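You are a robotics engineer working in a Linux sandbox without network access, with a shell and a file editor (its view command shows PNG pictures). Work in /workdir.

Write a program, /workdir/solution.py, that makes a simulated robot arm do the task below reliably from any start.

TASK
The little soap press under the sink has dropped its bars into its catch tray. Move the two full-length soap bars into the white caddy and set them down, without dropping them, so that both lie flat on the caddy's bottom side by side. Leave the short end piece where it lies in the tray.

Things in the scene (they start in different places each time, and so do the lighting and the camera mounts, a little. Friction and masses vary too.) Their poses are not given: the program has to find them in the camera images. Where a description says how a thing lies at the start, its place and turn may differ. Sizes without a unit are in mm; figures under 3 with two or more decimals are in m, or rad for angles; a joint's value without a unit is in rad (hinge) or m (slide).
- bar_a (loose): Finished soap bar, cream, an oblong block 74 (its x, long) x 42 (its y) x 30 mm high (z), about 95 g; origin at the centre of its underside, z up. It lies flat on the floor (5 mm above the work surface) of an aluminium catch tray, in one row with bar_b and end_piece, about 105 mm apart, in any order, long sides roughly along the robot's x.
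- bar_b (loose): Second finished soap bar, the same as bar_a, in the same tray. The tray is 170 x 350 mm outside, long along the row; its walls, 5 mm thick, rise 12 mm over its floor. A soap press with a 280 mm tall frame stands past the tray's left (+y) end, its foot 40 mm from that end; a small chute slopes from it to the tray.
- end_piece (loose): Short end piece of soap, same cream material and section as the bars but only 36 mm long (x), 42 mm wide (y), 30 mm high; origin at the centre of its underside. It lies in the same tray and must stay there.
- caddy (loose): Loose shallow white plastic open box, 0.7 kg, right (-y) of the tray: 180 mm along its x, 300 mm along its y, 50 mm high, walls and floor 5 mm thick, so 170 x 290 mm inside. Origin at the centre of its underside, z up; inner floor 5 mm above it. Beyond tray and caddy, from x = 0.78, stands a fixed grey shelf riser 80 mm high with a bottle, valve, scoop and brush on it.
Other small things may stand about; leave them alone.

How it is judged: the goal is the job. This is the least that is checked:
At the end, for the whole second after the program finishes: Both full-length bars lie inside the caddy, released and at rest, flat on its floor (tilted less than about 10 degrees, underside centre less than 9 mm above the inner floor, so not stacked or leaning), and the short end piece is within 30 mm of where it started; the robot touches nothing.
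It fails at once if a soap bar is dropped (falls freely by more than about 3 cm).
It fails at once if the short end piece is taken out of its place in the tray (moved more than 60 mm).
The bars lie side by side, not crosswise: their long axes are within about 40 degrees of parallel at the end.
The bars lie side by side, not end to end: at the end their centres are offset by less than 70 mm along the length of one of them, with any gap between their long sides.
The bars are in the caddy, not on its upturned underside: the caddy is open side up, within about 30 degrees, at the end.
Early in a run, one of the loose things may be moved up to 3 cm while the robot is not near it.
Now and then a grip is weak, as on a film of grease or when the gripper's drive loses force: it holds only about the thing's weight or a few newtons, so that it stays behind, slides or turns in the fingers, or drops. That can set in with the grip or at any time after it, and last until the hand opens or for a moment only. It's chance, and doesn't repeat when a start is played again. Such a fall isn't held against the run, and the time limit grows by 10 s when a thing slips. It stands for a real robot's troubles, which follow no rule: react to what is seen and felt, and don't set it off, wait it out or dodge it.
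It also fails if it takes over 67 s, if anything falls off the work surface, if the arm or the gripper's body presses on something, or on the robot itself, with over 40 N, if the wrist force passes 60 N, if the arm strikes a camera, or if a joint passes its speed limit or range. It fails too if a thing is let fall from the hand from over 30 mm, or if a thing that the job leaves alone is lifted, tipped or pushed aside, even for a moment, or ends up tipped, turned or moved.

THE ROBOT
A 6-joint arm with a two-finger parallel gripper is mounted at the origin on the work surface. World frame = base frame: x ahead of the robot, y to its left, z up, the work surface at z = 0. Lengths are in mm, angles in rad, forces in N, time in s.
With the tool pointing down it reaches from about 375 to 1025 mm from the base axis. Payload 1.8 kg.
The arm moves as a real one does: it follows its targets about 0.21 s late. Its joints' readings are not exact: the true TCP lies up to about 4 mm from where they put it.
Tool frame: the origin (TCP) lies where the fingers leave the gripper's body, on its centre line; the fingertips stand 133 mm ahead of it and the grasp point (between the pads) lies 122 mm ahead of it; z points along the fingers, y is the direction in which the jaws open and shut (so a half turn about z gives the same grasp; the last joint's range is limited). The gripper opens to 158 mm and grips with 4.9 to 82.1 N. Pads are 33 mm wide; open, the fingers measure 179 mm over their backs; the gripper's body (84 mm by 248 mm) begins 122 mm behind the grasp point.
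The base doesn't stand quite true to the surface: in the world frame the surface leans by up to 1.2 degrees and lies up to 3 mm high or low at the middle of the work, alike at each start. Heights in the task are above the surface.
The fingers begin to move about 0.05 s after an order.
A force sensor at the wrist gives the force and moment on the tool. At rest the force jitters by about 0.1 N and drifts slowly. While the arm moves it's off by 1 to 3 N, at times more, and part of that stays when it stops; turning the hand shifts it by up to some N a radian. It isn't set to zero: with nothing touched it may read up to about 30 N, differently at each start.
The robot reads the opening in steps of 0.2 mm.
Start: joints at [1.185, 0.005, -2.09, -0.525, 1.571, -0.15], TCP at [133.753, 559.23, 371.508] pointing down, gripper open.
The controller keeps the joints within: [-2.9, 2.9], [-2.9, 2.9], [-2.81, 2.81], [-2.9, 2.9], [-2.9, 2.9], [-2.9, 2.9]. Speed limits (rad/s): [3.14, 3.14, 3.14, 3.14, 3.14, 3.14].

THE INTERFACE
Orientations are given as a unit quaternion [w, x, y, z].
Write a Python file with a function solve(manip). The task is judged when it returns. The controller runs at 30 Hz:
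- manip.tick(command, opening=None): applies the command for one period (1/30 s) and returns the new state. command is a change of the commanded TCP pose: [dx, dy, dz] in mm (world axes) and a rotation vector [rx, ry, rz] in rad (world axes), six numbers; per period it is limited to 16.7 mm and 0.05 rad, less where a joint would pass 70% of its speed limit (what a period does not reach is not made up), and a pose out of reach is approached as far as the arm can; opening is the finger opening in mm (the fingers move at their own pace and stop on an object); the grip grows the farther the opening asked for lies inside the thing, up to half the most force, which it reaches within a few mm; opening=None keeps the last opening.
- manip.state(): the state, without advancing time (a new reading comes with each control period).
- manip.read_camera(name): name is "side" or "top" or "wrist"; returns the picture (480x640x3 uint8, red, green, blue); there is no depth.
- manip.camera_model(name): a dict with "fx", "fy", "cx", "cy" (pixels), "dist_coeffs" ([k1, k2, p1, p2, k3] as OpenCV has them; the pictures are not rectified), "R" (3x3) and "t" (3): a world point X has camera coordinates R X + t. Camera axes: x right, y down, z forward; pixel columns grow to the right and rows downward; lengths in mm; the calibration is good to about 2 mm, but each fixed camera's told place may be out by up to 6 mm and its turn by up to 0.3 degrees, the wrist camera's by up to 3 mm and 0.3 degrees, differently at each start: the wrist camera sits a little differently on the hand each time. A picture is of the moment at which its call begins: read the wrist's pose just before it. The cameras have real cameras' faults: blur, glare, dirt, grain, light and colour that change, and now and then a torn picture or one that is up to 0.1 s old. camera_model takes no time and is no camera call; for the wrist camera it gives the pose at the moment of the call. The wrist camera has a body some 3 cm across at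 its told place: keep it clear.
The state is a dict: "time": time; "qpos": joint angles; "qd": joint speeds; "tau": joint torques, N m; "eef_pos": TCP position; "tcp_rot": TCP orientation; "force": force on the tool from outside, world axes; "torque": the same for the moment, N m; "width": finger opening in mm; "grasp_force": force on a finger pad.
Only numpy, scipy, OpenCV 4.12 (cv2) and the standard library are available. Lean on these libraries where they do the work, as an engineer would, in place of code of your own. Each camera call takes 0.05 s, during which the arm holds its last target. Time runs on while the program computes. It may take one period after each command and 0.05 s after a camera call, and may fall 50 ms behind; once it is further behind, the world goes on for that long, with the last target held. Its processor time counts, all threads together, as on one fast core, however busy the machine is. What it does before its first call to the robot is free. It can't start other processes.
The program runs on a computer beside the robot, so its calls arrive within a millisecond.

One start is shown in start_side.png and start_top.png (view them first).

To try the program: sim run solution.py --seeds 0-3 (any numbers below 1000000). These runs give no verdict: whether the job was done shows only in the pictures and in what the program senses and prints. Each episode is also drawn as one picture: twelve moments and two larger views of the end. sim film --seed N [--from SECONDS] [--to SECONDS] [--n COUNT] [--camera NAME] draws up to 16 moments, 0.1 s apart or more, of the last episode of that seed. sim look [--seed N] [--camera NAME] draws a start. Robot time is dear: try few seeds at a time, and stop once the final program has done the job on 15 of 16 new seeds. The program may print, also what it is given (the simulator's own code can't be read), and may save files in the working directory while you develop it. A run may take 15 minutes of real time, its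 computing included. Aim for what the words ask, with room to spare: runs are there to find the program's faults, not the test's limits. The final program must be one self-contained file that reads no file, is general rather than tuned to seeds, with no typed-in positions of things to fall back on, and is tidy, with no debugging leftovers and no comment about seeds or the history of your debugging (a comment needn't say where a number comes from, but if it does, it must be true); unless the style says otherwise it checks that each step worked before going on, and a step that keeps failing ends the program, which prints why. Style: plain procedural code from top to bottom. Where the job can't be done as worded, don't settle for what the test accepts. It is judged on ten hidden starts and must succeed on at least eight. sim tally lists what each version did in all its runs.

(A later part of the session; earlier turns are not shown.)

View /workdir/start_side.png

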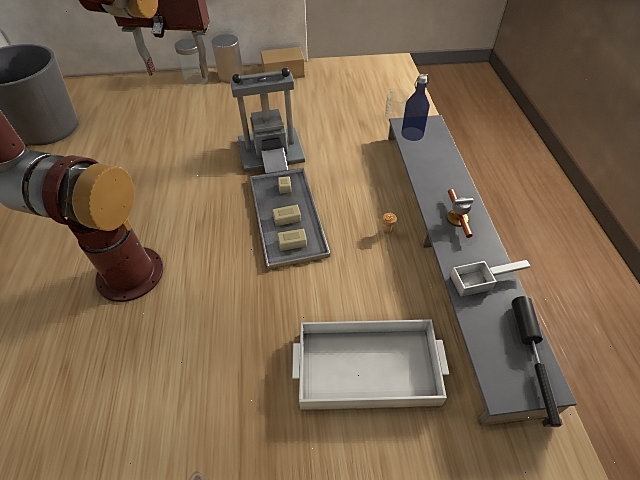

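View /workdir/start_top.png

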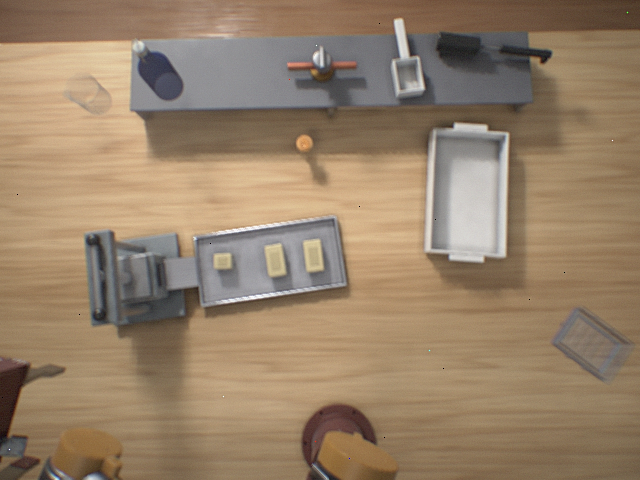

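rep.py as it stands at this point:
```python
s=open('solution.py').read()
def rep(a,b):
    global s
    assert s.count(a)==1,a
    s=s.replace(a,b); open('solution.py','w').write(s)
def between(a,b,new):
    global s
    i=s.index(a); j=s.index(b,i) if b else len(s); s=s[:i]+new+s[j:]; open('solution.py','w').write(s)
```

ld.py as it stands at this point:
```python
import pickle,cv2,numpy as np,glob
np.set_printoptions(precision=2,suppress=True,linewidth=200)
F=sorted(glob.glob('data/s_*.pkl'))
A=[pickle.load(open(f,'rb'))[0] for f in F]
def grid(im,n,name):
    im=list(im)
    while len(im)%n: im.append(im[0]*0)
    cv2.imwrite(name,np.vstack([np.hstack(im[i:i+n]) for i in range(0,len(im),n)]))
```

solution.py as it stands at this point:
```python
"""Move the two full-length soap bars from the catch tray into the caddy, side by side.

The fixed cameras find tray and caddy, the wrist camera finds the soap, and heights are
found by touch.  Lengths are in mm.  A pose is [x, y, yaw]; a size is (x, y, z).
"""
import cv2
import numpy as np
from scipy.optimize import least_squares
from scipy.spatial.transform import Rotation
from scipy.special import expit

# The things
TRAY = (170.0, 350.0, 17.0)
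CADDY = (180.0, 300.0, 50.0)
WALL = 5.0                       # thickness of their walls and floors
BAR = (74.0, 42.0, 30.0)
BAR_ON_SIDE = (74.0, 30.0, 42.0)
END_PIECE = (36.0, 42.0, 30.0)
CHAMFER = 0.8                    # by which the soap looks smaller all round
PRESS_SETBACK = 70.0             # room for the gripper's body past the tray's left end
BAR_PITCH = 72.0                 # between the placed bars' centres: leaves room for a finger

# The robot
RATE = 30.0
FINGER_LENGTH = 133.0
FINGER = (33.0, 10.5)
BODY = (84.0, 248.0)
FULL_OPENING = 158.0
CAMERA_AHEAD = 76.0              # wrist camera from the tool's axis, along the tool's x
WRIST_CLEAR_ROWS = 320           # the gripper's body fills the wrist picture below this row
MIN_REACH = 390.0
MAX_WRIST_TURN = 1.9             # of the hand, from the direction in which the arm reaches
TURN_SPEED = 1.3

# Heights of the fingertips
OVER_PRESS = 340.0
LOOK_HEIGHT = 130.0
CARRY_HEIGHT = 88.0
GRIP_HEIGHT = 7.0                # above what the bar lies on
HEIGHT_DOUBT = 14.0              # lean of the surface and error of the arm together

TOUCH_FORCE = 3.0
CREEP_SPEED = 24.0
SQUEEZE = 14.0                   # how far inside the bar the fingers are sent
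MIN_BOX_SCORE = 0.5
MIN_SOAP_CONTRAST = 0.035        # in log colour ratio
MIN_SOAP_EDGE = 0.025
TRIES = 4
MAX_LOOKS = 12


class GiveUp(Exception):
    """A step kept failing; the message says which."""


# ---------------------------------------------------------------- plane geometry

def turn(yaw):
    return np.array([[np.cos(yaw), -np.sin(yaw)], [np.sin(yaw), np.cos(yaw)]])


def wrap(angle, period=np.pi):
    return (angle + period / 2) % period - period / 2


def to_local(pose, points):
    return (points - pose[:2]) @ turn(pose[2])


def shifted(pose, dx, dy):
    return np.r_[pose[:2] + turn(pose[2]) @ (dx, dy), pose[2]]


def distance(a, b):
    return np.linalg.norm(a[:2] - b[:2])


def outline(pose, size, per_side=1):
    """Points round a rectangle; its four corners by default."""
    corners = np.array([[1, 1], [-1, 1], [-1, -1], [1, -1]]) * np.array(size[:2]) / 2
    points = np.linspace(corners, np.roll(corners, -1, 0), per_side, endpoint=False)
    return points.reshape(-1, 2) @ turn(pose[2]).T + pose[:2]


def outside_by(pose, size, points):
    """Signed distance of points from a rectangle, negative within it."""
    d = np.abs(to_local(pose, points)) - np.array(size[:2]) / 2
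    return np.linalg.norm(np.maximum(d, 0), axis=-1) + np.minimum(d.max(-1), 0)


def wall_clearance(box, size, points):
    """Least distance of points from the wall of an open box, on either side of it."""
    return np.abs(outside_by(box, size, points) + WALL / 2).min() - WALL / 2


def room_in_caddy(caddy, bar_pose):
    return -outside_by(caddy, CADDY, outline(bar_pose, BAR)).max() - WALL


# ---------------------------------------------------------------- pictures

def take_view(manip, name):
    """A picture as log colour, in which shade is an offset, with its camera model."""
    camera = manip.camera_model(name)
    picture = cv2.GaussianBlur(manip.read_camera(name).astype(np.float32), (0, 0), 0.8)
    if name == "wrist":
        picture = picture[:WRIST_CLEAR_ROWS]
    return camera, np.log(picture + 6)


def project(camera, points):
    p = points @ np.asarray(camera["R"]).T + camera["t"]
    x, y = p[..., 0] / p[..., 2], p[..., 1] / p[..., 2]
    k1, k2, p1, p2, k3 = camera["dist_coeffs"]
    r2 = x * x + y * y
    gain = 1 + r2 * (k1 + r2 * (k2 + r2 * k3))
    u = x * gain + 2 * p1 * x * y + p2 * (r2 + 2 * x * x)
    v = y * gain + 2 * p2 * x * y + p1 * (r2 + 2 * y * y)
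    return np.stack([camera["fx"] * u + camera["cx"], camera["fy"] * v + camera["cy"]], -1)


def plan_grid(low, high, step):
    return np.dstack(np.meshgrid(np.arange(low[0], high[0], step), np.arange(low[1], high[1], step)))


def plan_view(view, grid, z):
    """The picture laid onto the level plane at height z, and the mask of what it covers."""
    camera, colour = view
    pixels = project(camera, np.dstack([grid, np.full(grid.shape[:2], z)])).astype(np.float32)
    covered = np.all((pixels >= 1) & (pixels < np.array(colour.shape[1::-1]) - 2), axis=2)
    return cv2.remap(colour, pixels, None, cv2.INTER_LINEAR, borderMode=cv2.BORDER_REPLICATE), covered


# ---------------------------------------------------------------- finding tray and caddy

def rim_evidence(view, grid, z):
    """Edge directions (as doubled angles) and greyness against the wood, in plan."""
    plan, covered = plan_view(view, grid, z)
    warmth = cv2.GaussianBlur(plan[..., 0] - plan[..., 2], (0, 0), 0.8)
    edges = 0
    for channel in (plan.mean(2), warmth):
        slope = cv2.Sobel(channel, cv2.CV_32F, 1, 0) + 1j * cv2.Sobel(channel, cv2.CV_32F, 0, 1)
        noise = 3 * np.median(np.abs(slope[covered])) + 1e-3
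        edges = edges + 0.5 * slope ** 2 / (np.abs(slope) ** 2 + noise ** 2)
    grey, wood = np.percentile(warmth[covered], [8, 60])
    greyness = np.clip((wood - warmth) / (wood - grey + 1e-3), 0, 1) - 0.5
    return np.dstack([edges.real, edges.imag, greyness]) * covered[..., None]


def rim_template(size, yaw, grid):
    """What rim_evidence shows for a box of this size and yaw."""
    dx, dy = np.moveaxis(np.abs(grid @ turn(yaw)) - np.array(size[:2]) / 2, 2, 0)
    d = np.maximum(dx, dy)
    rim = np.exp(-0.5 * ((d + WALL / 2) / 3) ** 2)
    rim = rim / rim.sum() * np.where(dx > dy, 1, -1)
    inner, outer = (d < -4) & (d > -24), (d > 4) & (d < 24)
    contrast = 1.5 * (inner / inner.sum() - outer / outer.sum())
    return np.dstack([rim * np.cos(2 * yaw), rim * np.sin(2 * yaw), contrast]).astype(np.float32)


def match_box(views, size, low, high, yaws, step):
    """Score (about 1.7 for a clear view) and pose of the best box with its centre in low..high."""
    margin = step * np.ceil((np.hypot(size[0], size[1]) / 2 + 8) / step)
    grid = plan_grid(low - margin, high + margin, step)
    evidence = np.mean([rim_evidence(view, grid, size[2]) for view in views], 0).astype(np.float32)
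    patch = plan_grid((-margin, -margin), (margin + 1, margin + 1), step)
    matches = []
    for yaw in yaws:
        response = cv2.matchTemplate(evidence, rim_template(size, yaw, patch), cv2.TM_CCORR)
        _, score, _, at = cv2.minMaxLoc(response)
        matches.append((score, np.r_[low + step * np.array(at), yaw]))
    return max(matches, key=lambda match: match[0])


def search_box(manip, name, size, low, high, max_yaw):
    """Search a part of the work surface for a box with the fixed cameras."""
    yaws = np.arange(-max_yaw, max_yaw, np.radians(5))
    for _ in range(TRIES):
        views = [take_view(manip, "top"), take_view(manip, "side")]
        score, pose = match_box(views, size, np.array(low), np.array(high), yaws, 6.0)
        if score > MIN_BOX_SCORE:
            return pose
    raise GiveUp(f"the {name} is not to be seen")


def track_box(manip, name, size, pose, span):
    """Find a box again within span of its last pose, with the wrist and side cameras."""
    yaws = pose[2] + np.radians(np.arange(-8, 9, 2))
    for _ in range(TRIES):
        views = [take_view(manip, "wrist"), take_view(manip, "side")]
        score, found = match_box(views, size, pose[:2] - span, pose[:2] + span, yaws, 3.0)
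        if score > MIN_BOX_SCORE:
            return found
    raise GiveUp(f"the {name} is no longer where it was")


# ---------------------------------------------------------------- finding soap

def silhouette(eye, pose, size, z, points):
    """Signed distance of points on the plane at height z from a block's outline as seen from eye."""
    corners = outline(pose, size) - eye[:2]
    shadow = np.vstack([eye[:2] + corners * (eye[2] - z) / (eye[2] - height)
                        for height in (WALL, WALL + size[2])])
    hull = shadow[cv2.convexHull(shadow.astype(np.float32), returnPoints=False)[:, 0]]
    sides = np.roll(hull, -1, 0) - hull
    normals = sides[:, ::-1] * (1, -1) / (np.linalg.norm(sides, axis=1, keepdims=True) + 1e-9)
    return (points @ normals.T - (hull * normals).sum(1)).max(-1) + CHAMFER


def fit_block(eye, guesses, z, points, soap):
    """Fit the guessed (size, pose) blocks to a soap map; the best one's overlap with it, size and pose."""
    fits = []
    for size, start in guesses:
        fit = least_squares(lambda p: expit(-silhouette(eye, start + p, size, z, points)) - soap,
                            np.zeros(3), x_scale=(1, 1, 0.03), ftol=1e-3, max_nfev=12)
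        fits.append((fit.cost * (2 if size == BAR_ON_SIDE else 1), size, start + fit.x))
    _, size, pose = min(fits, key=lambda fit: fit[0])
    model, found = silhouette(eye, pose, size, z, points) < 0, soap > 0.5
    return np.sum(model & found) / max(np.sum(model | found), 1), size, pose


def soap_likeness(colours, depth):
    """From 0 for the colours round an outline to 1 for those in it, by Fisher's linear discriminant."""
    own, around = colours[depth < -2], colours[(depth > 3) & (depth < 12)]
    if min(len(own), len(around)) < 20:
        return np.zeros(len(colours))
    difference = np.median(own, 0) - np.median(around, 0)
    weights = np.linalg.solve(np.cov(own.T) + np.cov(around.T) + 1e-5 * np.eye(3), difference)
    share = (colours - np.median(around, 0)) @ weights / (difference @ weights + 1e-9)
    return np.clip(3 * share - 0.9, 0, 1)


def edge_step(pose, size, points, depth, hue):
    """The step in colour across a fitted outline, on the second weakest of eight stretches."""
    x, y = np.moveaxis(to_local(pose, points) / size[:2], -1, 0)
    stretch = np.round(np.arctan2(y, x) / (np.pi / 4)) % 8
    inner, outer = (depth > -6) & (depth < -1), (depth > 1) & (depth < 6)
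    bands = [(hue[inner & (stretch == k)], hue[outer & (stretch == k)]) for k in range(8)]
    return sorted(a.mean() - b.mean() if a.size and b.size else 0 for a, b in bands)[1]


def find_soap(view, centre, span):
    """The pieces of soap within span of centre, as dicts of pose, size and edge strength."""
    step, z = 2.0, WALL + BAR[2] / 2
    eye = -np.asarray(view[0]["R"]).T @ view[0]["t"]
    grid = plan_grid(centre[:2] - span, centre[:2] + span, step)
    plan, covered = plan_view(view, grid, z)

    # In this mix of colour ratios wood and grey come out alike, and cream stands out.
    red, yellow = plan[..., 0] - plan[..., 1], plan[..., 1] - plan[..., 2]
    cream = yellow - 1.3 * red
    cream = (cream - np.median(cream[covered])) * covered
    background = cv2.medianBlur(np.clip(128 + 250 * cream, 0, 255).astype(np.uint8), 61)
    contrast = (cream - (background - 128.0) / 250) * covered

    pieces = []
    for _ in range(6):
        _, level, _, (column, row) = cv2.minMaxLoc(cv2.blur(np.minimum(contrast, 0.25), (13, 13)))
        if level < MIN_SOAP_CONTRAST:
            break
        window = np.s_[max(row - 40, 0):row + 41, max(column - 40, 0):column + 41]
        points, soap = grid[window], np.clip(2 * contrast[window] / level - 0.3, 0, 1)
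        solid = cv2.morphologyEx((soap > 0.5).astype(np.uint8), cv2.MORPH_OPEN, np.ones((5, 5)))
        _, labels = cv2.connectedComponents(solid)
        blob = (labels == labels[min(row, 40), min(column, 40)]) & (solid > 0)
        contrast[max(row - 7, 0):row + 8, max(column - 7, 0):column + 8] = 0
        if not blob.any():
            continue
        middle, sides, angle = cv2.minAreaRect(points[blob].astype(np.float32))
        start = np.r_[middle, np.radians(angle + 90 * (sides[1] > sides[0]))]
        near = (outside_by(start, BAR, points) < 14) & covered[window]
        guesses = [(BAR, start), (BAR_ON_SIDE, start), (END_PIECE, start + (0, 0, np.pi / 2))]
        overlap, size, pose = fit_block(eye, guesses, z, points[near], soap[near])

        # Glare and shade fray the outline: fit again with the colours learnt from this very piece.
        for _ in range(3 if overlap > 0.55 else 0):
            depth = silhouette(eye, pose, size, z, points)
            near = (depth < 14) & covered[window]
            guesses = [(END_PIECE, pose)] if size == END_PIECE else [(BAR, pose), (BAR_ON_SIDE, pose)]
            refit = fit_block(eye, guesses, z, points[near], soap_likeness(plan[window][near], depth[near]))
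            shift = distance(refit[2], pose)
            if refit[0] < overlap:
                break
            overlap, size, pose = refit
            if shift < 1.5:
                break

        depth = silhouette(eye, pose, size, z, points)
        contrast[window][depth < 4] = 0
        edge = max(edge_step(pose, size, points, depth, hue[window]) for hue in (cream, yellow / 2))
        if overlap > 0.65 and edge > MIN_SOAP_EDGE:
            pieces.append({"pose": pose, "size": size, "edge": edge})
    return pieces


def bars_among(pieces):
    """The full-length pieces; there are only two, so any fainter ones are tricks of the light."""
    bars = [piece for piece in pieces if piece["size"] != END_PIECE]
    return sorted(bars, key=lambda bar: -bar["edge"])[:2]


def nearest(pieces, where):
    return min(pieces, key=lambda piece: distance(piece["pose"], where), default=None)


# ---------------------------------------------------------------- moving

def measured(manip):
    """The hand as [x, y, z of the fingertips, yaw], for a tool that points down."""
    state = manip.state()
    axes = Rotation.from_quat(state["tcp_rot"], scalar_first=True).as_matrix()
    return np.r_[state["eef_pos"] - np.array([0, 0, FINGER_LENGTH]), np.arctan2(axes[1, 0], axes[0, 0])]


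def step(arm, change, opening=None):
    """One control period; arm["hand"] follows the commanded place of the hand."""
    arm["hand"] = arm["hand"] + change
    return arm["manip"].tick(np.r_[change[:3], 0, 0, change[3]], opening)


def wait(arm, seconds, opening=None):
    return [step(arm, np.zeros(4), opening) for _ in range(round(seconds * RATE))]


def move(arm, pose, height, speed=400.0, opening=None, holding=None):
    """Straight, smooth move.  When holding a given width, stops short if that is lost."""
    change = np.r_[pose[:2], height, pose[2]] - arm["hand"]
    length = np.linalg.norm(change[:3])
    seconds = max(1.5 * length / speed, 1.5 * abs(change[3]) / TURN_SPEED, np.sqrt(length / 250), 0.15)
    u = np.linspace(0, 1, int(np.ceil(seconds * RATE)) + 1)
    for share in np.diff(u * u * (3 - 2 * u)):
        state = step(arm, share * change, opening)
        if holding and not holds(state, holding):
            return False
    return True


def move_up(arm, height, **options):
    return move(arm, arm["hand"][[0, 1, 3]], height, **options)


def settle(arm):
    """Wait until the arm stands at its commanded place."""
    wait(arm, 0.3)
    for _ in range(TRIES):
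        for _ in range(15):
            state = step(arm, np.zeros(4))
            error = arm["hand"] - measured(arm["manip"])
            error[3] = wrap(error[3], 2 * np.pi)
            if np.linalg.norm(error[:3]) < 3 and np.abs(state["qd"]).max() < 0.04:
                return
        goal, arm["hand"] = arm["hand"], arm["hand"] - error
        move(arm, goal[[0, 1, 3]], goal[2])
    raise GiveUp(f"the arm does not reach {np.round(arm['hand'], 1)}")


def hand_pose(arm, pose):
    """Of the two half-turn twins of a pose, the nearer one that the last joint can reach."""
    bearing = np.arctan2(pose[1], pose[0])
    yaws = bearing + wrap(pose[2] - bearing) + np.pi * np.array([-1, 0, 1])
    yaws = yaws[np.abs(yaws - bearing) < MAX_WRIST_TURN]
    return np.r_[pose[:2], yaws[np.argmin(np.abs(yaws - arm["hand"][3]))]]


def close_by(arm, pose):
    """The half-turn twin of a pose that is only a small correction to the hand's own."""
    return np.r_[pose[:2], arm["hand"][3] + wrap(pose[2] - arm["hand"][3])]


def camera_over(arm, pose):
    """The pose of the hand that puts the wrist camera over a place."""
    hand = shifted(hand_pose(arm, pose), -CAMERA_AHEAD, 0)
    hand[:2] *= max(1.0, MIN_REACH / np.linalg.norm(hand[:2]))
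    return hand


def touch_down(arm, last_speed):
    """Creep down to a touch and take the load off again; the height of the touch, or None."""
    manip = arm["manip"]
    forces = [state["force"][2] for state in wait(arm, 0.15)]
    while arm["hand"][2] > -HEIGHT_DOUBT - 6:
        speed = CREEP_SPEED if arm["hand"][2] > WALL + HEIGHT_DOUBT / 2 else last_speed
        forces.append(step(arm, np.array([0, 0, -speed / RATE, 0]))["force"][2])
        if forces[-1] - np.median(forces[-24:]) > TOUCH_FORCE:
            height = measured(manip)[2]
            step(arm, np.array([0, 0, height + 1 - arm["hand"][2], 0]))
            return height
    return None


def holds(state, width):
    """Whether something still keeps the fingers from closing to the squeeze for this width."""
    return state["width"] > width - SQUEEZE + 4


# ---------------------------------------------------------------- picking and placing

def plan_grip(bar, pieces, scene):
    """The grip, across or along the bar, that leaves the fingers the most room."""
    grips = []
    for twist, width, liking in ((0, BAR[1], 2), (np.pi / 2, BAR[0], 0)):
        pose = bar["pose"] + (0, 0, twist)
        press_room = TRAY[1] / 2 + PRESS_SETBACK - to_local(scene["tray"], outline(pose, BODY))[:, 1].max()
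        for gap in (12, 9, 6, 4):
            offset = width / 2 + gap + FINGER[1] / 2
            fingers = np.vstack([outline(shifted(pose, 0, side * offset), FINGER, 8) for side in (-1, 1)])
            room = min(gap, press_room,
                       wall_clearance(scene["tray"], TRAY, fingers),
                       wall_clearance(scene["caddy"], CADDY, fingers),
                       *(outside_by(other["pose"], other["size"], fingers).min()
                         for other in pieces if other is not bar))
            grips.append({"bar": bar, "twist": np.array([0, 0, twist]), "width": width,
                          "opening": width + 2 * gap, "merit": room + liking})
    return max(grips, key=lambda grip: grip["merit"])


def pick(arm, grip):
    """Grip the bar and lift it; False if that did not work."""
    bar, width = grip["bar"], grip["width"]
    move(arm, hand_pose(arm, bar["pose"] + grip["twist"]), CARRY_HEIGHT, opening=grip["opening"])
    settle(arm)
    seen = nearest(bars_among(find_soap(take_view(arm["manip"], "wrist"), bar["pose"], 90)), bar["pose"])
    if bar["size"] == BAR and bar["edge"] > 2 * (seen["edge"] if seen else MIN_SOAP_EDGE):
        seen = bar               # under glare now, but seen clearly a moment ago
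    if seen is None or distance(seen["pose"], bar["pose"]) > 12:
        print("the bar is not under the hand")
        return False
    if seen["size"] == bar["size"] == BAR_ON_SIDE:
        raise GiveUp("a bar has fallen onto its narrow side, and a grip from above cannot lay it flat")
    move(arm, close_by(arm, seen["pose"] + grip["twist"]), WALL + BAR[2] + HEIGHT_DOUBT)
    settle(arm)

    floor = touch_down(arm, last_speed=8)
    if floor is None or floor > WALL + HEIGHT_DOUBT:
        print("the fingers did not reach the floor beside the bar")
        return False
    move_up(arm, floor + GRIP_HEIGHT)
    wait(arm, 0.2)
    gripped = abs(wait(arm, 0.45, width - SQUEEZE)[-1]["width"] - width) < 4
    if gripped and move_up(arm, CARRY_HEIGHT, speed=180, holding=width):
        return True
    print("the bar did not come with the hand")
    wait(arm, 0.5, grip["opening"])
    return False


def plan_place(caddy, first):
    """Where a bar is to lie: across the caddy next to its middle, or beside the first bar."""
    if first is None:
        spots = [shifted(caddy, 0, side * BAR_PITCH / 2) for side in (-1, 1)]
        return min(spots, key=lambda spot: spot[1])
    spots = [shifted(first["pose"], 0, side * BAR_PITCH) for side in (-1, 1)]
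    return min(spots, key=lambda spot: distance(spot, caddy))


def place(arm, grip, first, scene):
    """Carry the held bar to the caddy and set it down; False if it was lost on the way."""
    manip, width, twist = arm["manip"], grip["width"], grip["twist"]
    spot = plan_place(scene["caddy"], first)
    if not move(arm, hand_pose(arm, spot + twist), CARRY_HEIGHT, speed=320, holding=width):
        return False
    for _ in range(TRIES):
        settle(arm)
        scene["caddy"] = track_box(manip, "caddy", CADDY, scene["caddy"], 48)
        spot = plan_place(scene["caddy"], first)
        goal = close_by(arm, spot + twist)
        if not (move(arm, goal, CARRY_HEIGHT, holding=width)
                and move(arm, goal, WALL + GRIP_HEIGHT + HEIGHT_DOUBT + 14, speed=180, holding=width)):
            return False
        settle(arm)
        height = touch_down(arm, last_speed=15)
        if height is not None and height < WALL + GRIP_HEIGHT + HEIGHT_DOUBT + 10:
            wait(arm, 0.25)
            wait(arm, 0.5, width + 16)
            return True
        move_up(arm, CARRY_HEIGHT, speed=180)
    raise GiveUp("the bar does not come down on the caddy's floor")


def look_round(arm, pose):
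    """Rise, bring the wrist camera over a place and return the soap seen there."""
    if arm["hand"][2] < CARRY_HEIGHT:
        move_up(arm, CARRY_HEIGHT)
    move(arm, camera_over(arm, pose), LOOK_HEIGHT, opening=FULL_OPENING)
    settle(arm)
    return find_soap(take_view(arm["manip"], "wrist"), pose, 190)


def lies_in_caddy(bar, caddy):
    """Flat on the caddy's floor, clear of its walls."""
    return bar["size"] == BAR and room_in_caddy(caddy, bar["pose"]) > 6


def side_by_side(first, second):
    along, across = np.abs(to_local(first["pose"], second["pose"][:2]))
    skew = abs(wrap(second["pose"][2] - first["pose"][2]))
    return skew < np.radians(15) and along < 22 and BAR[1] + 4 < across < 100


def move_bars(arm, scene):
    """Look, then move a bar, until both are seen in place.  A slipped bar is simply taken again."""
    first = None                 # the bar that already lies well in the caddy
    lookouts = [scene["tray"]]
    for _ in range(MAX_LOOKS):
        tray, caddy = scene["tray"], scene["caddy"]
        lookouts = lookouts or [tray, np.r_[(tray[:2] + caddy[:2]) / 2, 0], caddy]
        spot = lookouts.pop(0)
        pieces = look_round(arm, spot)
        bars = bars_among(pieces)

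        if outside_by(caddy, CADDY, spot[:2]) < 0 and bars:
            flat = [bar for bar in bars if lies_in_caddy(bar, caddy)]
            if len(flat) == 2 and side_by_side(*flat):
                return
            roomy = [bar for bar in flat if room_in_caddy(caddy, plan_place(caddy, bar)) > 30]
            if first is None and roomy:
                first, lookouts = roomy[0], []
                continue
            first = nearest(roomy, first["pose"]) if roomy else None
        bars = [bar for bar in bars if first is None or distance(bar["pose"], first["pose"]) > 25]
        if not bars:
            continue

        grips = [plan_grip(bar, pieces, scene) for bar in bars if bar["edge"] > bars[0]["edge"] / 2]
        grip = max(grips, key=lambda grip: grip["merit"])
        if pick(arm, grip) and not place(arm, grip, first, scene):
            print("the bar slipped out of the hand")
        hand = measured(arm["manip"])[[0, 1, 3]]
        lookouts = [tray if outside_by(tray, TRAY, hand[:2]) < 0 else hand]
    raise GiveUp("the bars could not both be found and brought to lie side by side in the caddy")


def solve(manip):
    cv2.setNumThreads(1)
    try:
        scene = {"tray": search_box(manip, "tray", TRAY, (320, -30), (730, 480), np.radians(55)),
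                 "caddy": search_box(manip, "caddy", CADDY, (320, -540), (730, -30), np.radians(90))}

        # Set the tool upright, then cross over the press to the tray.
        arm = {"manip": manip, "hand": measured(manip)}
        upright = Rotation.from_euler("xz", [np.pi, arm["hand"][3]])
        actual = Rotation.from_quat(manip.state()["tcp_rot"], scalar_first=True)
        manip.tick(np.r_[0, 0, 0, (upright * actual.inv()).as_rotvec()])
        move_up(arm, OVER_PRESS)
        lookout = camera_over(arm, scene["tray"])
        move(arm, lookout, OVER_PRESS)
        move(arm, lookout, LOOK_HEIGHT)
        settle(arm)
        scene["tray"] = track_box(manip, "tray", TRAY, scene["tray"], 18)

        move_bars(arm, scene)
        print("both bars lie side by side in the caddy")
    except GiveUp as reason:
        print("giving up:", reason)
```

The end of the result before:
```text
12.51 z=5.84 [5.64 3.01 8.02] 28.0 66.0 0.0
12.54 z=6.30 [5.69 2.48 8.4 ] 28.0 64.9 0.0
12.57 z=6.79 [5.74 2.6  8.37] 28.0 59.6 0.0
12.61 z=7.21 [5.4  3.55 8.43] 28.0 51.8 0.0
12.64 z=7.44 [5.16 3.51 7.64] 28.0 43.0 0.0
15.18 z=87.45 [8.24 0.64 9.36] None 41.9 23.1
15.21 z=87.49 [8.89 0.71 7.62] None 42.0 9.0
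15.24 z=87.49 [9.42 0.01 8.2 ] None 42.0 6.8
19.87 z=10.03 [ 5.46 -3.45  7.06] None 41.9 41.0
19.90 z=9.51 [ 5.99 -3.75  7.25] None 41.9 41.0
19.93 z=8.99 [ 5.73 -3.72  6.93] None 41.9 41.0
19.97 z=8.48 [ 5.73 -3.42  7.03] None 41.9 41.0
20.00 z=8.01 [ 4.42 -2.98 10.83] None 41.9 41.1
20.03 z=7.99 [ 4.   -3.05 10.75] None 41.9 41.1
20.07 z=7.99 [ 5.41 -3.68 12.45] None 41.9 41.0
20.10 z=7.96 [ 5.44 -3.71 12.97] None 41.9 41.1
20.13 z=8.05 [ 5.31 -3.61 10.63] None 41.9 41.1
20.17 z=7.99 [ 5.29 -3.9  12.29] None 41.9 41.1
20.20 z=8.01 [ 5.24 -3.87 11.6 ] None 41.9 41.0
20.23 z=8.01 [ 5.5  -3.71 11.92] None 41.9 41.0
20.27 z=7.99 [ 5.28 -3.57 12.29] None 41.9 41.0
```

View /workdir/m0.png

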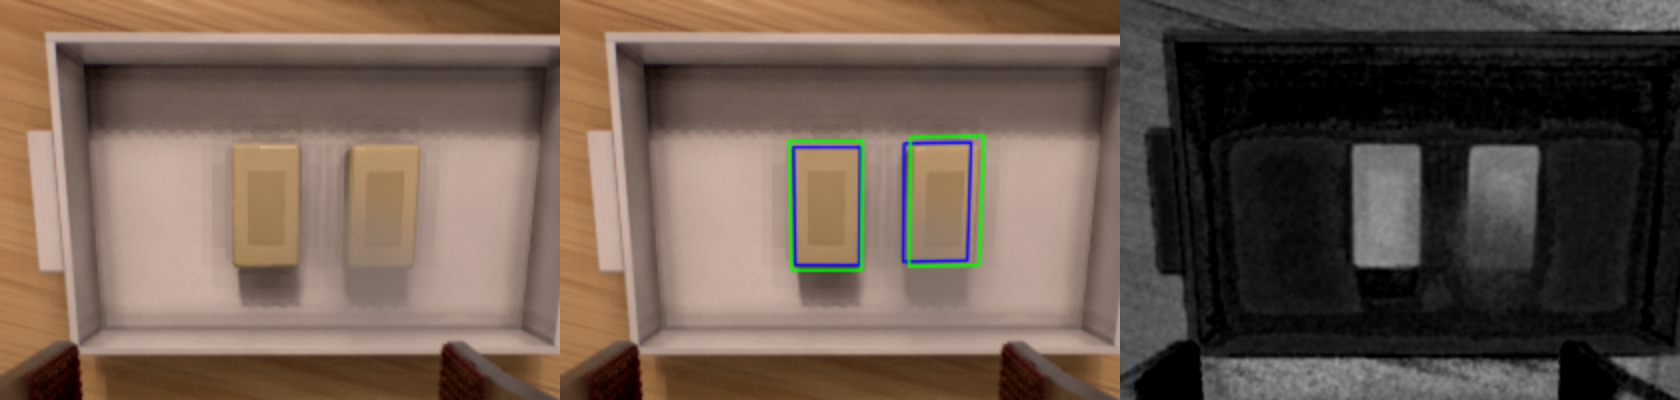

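```bash
cd /workdir; python3 - <<'E'
from rep import *
rep('''        lookouts = lookouts or [tray, np.r_[(tray[:2] + caddy[:2]) / 2, 0], caddy]
''','''        lookouts = lookouts or [*two_views(tray), caddy, np.r_[(tray[:2] + caddy[:2]) / 2, 0]]
''')
rep('    lookouts = [scene["tray"]]\n','    lookouts = []                # where to look next\n')
rep('lookouts = [tray if outside_by(tray, TRAY, hand[:2]) < 0 else hand]','lookouts = two_views(tray if outside_by(tray, TRAY, hand[:2]) < 0 else hand)')
rep('''def lies_in_caddy''','''def two_views(pose):
    """A place to look from, and one beside it in case dirt or glare on the lens hides a bar."""
    return [pose, shifted(pose, 0, -40)]


def lies_in_caddy''')
rep('''height < WALL + GRIP_HEIGHT + HEIGHT_DOUBT + 10:
''','''height < MAX_RELEASE_HEIGHT:
            print(f"a bar is down in the caddy, with the fingertips at {height:.0f} mm")
''')
rep('WALL + GRIP_HEIGHT + HEIGHT_DOUBT + 14, speed','MAX_RELEASE_HEIGHT + 12, speed')
rep('HEIGHT_DOUBT = 14.0 ','MAX_RELEASE_HEIGHT = 28.0        # allows for a bar that slid, but not for one set on the other\nHEIGHT_DOUBT = 14.0 ')
rep('def move_up(','def move_vertically(')
import re
t=open('solution.py').read().replace('move_up(','move_vertically('); open('solution.py','w').write(t)
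E
awk 'length>110' solution.py; md5sum solution.py; sim run solution.py --seeds 2000-2007
```

```text
38bcb6a7971be47df5231f4a82957ced  solution.py
seed 2000: ran (40.65 s, 1.55 s of it while the program computed)
  peaks (forces smoothed over 0.04 s; joint_speed as a share of its limit): {'wrist_N': 12.4, 'joint_speed': 0.33}
  printed:
    a bar is down in the caddy, with the fingertips at 2 mm
    a bar is down in the caddy, with the fingertips at 2 mm
    both bars lie side by side in the caddy
seed 2001: ran (38.59 s, 1.06 s of it while the program computed)
  peaks (forces smoothed over 0.04 s; joint_speed as a share of its limit): {'wrist_N': 15.07, 'joint_speed': 0.32}
  printed:
    a bar is down in the caddy, with the fingertips at 5 mm
    a bar is down in the caddy, with the fingertips at 5 mm
    both bars lie side by side in the caddy
seed 2002: ran (39.06 s, 1.26 s of it while the program computed)
  peaks (forces smoothed over 0.04 s; joint_speed as a share of its limit): {'wrist_N': 14.03, 'joint_speed': 0.3}
  printed:
    a bar is down in the caddy, with the fingertips at 3 mm
    a bar is down in the caddy, with the fingertips at -2 mm
    both bars lie side by side in the caddy
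seed 2003: ran (39.44 s, 0.97 s of it while the program computed)
  peaks (forces smoothed over 0.04 s; joint_speed as a share of its limit): {'wrist_N': 9.32, 'joint_speed': 0.52}
  printed:
    a bar is down in the caddy, with the fingertips at 4 mm
    a bar is down in the caddy, with the fingertips at 9 mm
    both bars lie side by side in the caddy
seed 2004: ran (41.45 s, 1.68 s of it while the program computed)
  peaks (forces smoothed over 0.04 s; joint_speed as a share of its limit): {'wrist_N': 11.73, 'joint_speed': 0.6}
  printed:
    a bar is down in the caddy, with the fingertips at -1 mm
    a bar is down in the caddy, with the fingertips at 4 mm
    both bars lie side by side in the caddy
seed 2005: ran (39.55 s, 1.15 s of it while the program computed)
  peaks (forces smoothed over 0.04 s; joint_speed as a share of its limit): {'wrist_N': 14.51, 'joint_speed': 0.33}
  printed:
    a bar is down in the caddy, with the fingertips at 3 mm
    a bar is down in the caddy, with the fingertips at 4 mm
    both bars lie side by side in the caddy
seed 2006: ran (42.24 s, 0.99 s of it while the program computed)
  peaks (forces smoothed over 0.04 s; joint_speed as a share of its limit): {'wrist_N': 11.94, 'joint_speed': 0.42}
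  printed:
    a bar is down in the caddy, with the fingertips at 6 mm
    a bar is down in the caddy, with the fingertips at 4 mm
    both bars lie side by side in the caddy
seed 2007: ran (40.19 s, 1.29 s of it while the program computed)
  peaks (forces smoothed over 0.04 s; joint_speed as a share of its limit): {'wrist_N': 12.97, 'joint_speed': 0.32}
  printed:
    a bar is down in the caddy, with the fingertips at 1 mm
    a bar is down in the caddy, with the fingertips at 2 mm
    both bars lie side by side in the caddy
seed 2000 drawn, picture: /workdir/pics/film_47_2000.png
seed 2001 drawn, picture: /workdir/pics/film_47_2001.png
seed 2002 drawn, picture: /workdir/pics/film_47_2002.png
seed 2003 drawn, picture: /workdir/pics/film_47_2003.png
seed 2004 drawn, picture: /workdir/pics/film_47_2004.png
seed 2005 drawn, picture: /workdir/pics/film_47_2005.png
seed 2006 drawn, picture: /workdir/pics/film_47_2006.png
seed 2007 drawn, picture: /workdir/pics/film_47_2007.png
8 run
```

```bash
cd /workdir; sim run solution.py --seeds 2008-2015 | grep -v drawn; python3 -c "
from ld import *
ims=[cv2.imread(sorted(glob.glob('pics/film_*_%d.png'%s))[-1]) for s in range(2000,2016)]
for k in (0,1):
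  out=[]
  for im in ims[8*k:8*k+8]:
    st=cv2.resize(im[0:225,0:300][10:215,90:280],(315,340),interpolation=cv2.INTER_CUBIC)
    out.append(np.hstack([st,im[675:1015,100:500],im[675:1015,600:1200]]))
  grid(out,2,'m%d.png'%k)
"
```

View /workdir/m0.png

View /workdir/m1.png

```text
seed 2008: ran (42.78 s, 0.92 s of it while the program computed)
  peaks (forces smoothed over 0.04 s; joint_speed as a share of its limit): {'wrist_N': 13.06, 'joint_speed': 0.51}
  printed:
    a bar is down in the caddy, with the fingertips at 2 mm
    a bar is down in the caddy, with the fingertips at 3 mm
    both bars lie side by side in the caddy
seed 2009: ran (41.96 s, 1.93 s of it while the program computed)
  peaks (forces smoothed over 0.04 s; joint_speed as a share of its limit): {'wrist_N': 9.83, 'joint_speed': 0.46}
  printed:
    a bar is down in the caddy, with the fingertips at 2 mm
    a bar is down in the caddy, with the fingertips at 3 mm
    both bars lie side by side in the caddy
seed 2010: ran (41.29 s, 0.89 s of it while the program computed)
  peaks (forces smoothed over 0.04 s; joint_speed as a share of its limit): {'wrist_N': 10.87, 'joint_speed': 0.45}
  printed:
    a bar is down in the caddy, with the fingertips at 1 mm
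    a bar is down in the caddy, with the fingertips at 3 mm
    both bars lie side by side in the caddy
seed 2011: ran (42.24 s, 0.84 s of it while the program computed)
  peaks (forces smoothed over 0.04 s; joint_speed as a share of its limit): {'wrist_N': 11.6, 'joint_speed': 0.38}
  printed:
    a bar is down in the caddy, with the fingertips at 2 mm
    a bar is down in the caddy, with the fingertips at 2 mm
    both bars lie side by side in the caddy
seed 2012: ran (38.07 s, 1.23 s of it while the program computed)
  peaks (forces smoothed over 0.04 s; joint_speed as a share of its limit): {'wrist_N': 12.89, 'joint_speed': 0.34}
  printed:
    a bar is down in the caddy, with the fingertips at 4 mm
    a bar is down in the caddy, with the fingertips at 4 mm
    both bars lie side by side in the caddy
seed 2013: ran (40.88 s, 1.88 s of it while the program computed)
  peaks (forces smoothed over 0.04 s; joint_speed as a share of its limit): {'wrist_N': 11.38, 'joint_speed': 0.29}
  printed:
    a bar is down in the caddy, with the fingertips at 2 mm
    a bar is down in the caddy, with the fingertips at 3 mm
    both bars lie side by side in the caddy
seed 2014: ran (40.71 s, 0.97 s of it while the program computed)
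  peaks (forces smoothed over 0.04 s; joint_speed as a share of its limit): {'wrist_N': 9.98, 'joint_speed': 0.42}
  printed:
    a bar is down in the caddy, with the fingertips at 4 mm
    a bar is down in the caddy, with the fingertips at 4 mm
    both bars lie side by side in the caddy
seed 2015: ran (44.6 s, 0.88 s of it while the program computed)
  peaks (forces smoothed over 0.04 s; joint_speed as a share of its limit): {'wrist_N': 11.25, 'joint_speed': 0.27}
  printed:
    a bar is down in the caddy, with the fingertips at 2 mm
    a bar is down in the caddy, with the fingertips at 3 mm
    both bars lie side by side in the caddy
8 run
```

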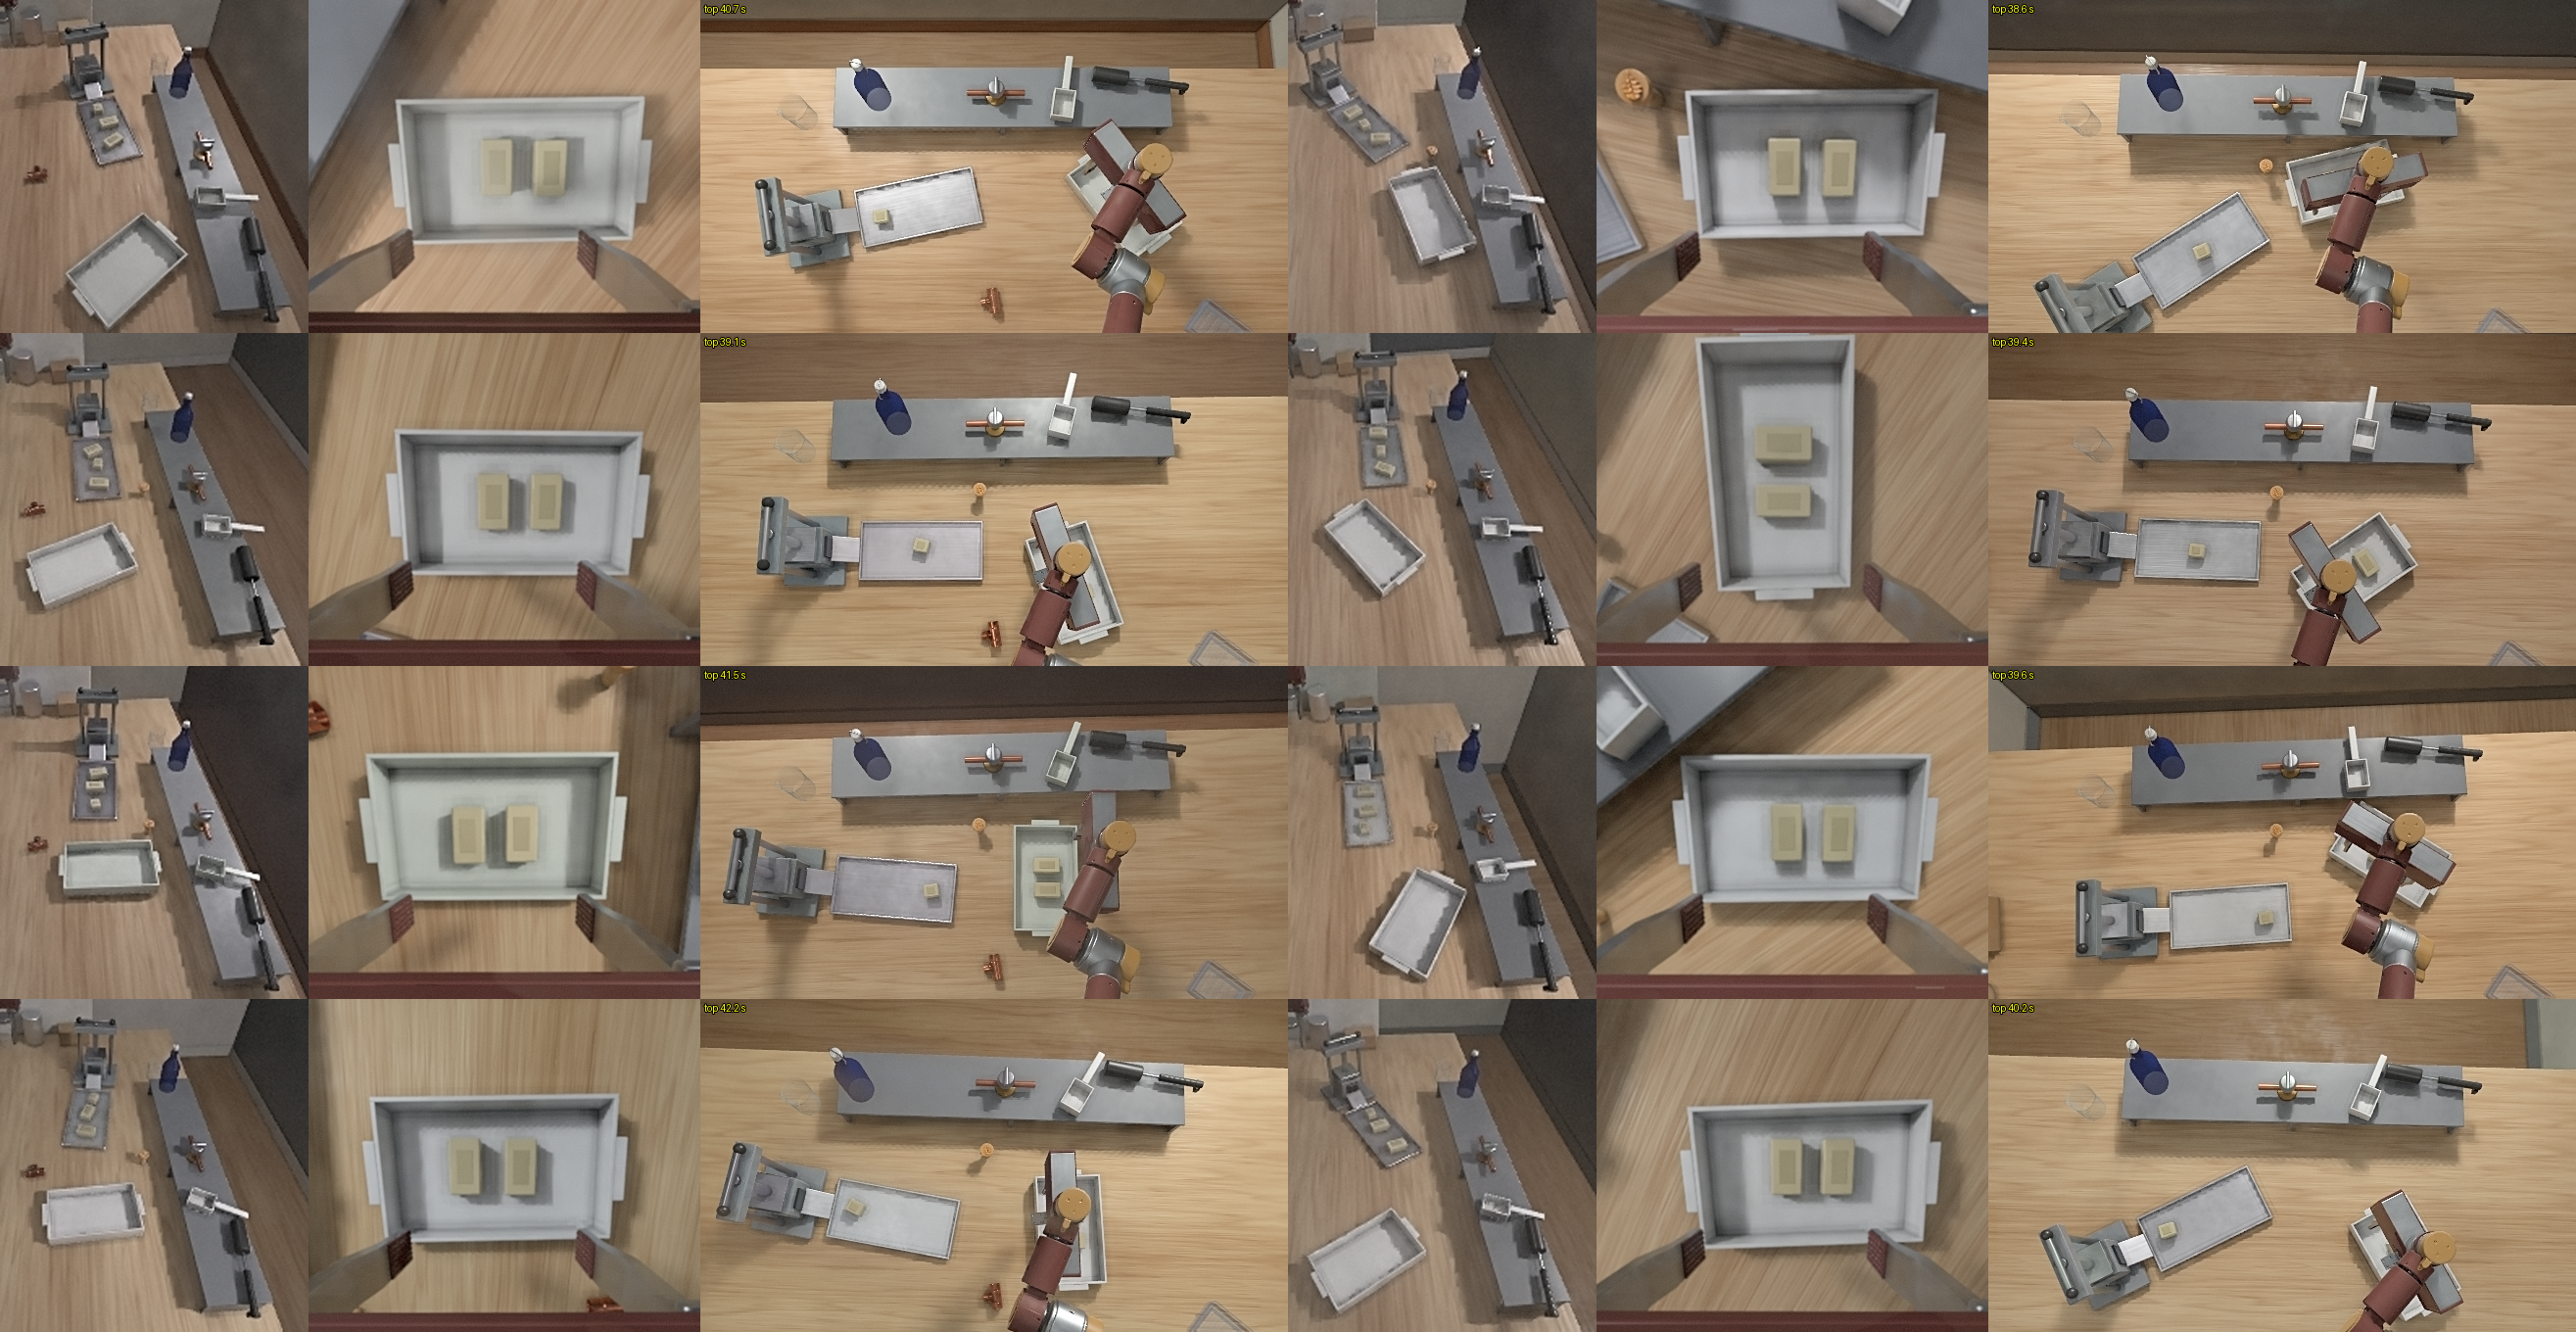

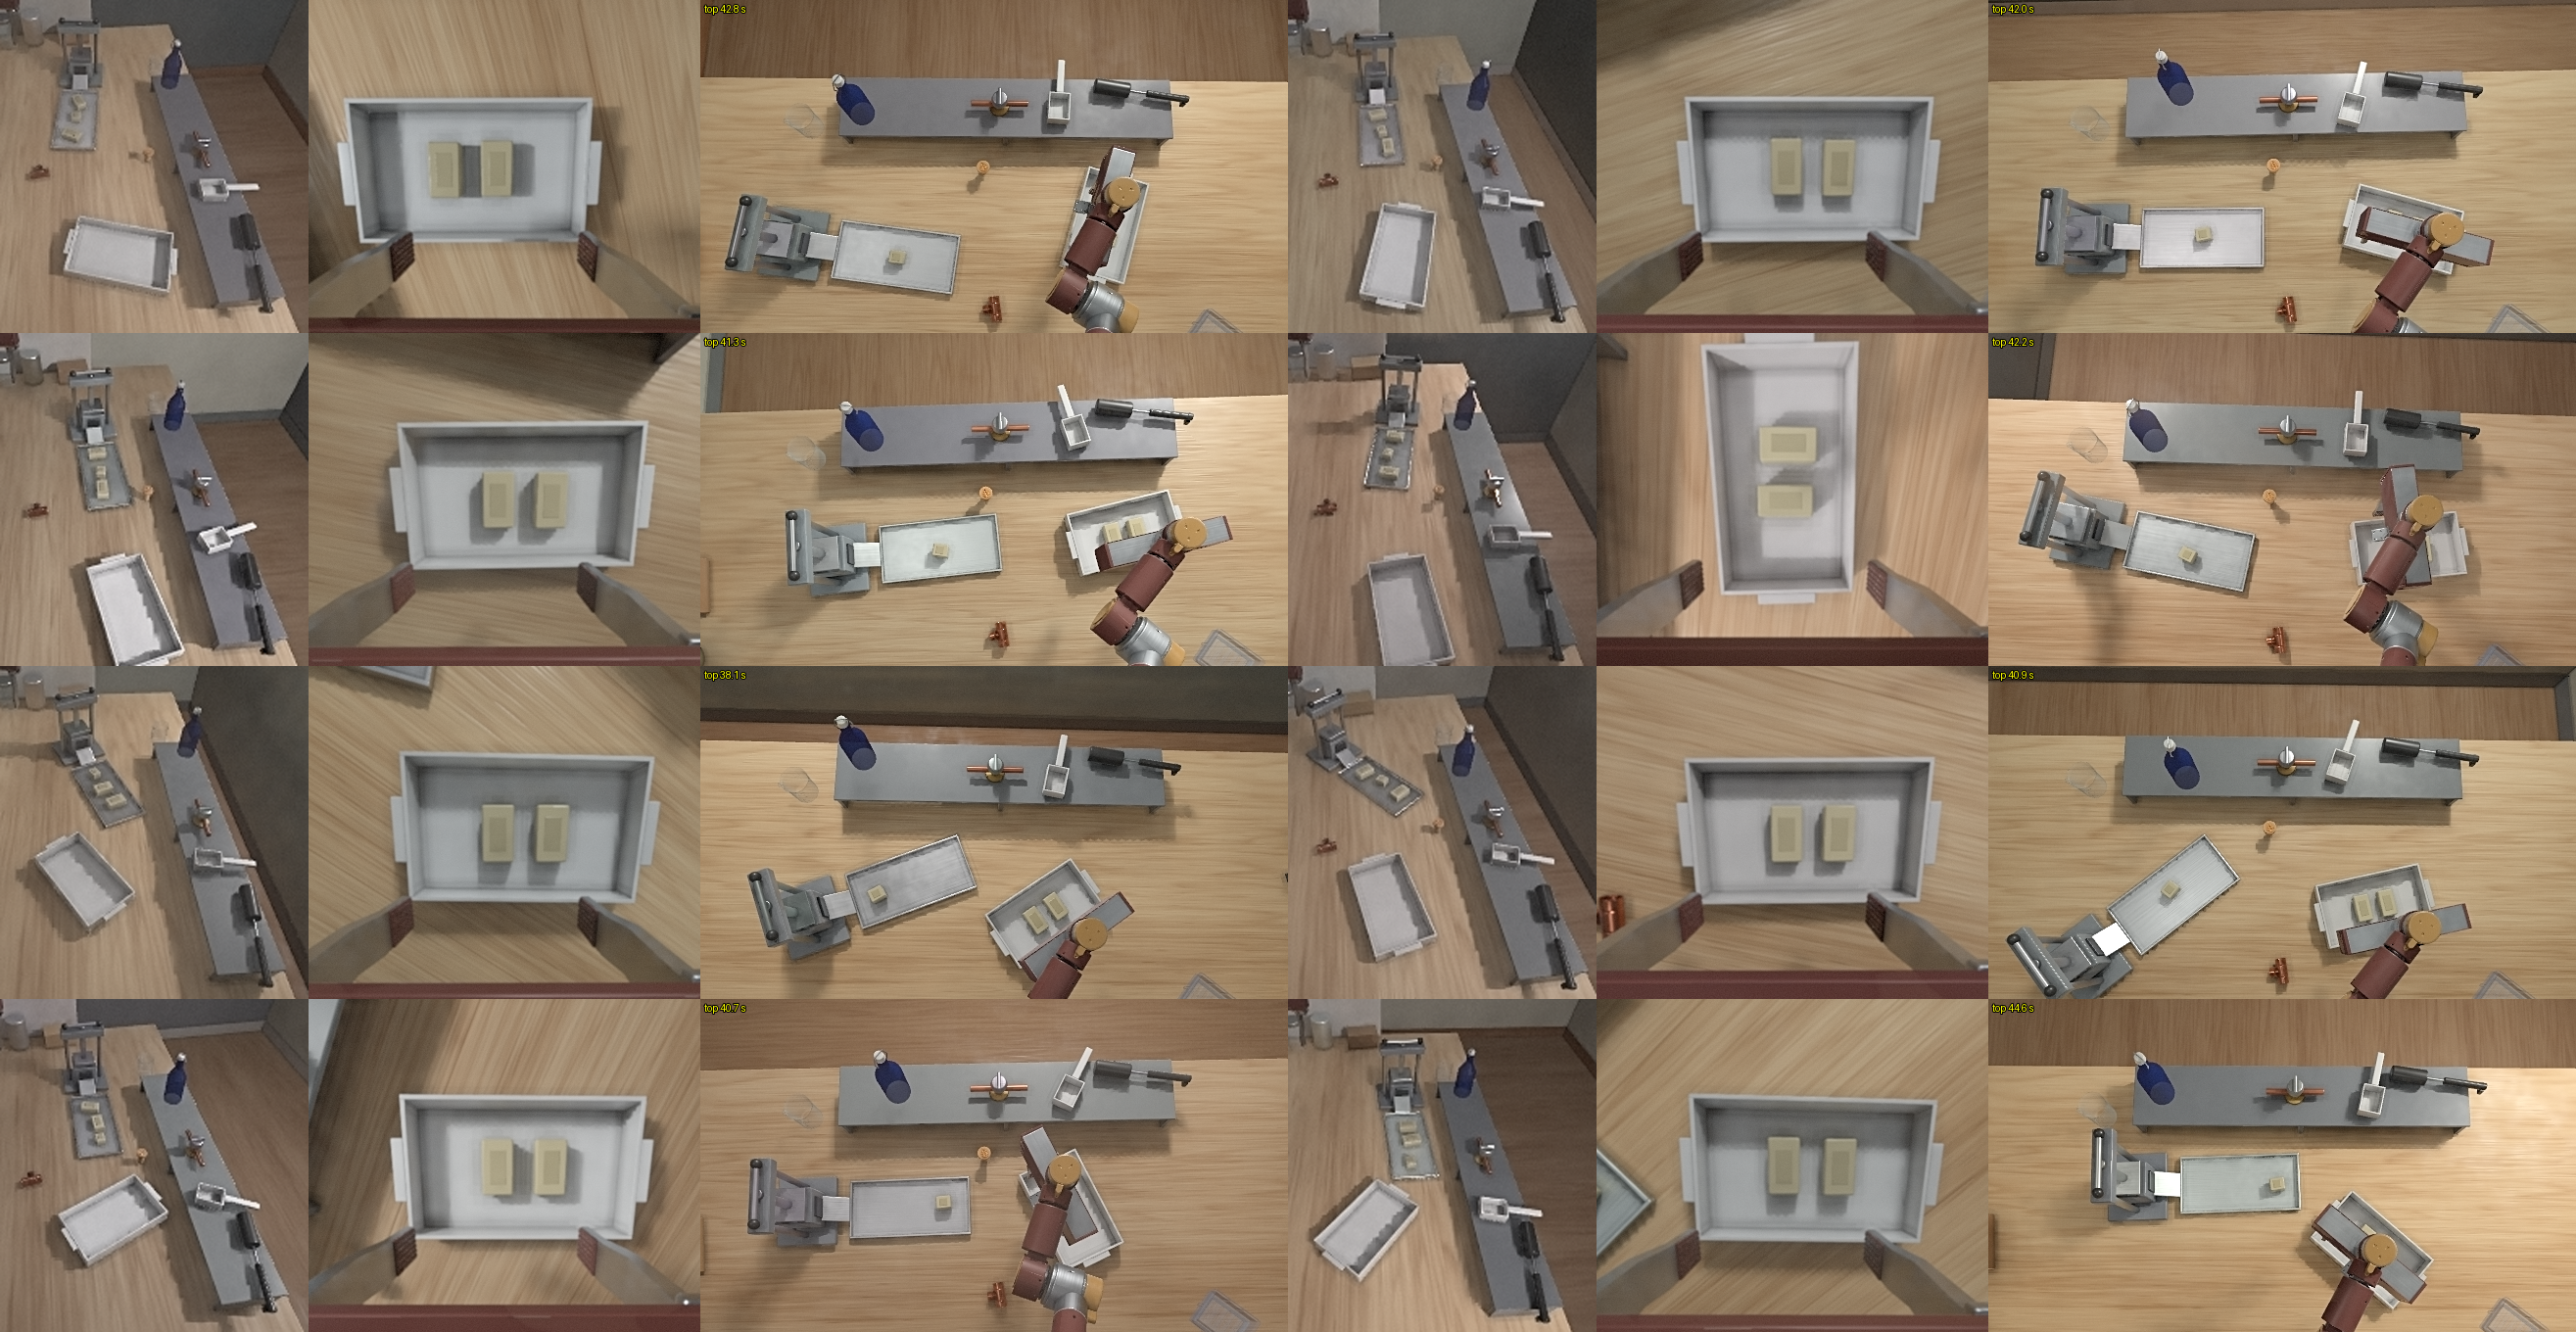

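```bash
cd /workdir; md5sum solution.py; grep -nE "seed|pickle|open\(|debug|imwrite" solution.py; sim tally
```

```text
38bcb6a7971be47df5231f4a82957ced  solution.py
version 1, probe.py: 1 runs, on seeds 11; peak wrist force 1 N, highest fall 0 mm, largest shift of a thing to be left alone 0 mm
version 2, probe.py: 12 runs, on seeds 1-12; peak wrist force 3 N, highest fall 0 mm, largest shift of a thing to be left alone 0 mm
version 3, dev.py: 2 runs, on seeds 1-2; peak wrist force 37 N, highest fall 0 mm, largest shift of a thing to be left alone 0 mm
version 4, dev.py: 8 runs, on seeds 1,3-9; peak wrist force 14 N, highest fall 1 mm, largest shift of a thing to be left alone 0 mm
version 5, dev.py: 8 runs, on seeds 10-17; peak wrist force 17 N, highest fall 67 mm, largest shift of a thing to be left alone 0 mm
version 6, dev.py: 4 runs, on seeds 100-103; peak wrist force 13 N, highest fall 0 mm, largest shift of a thing to be left alone 0 mm
version 7, dev.py: 4 runs, on seeds 102,104-106; peak wrist force 20 N, highest fall 0 mm, largest shift of a thing to be left alone 0 mm
version 8, solution.py as it stands: 16 runs, on seeds 2000-2015; peak wrist force 15 N, highest fall 0 mm, largest shift of a thing to be left alone 0 mm
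```

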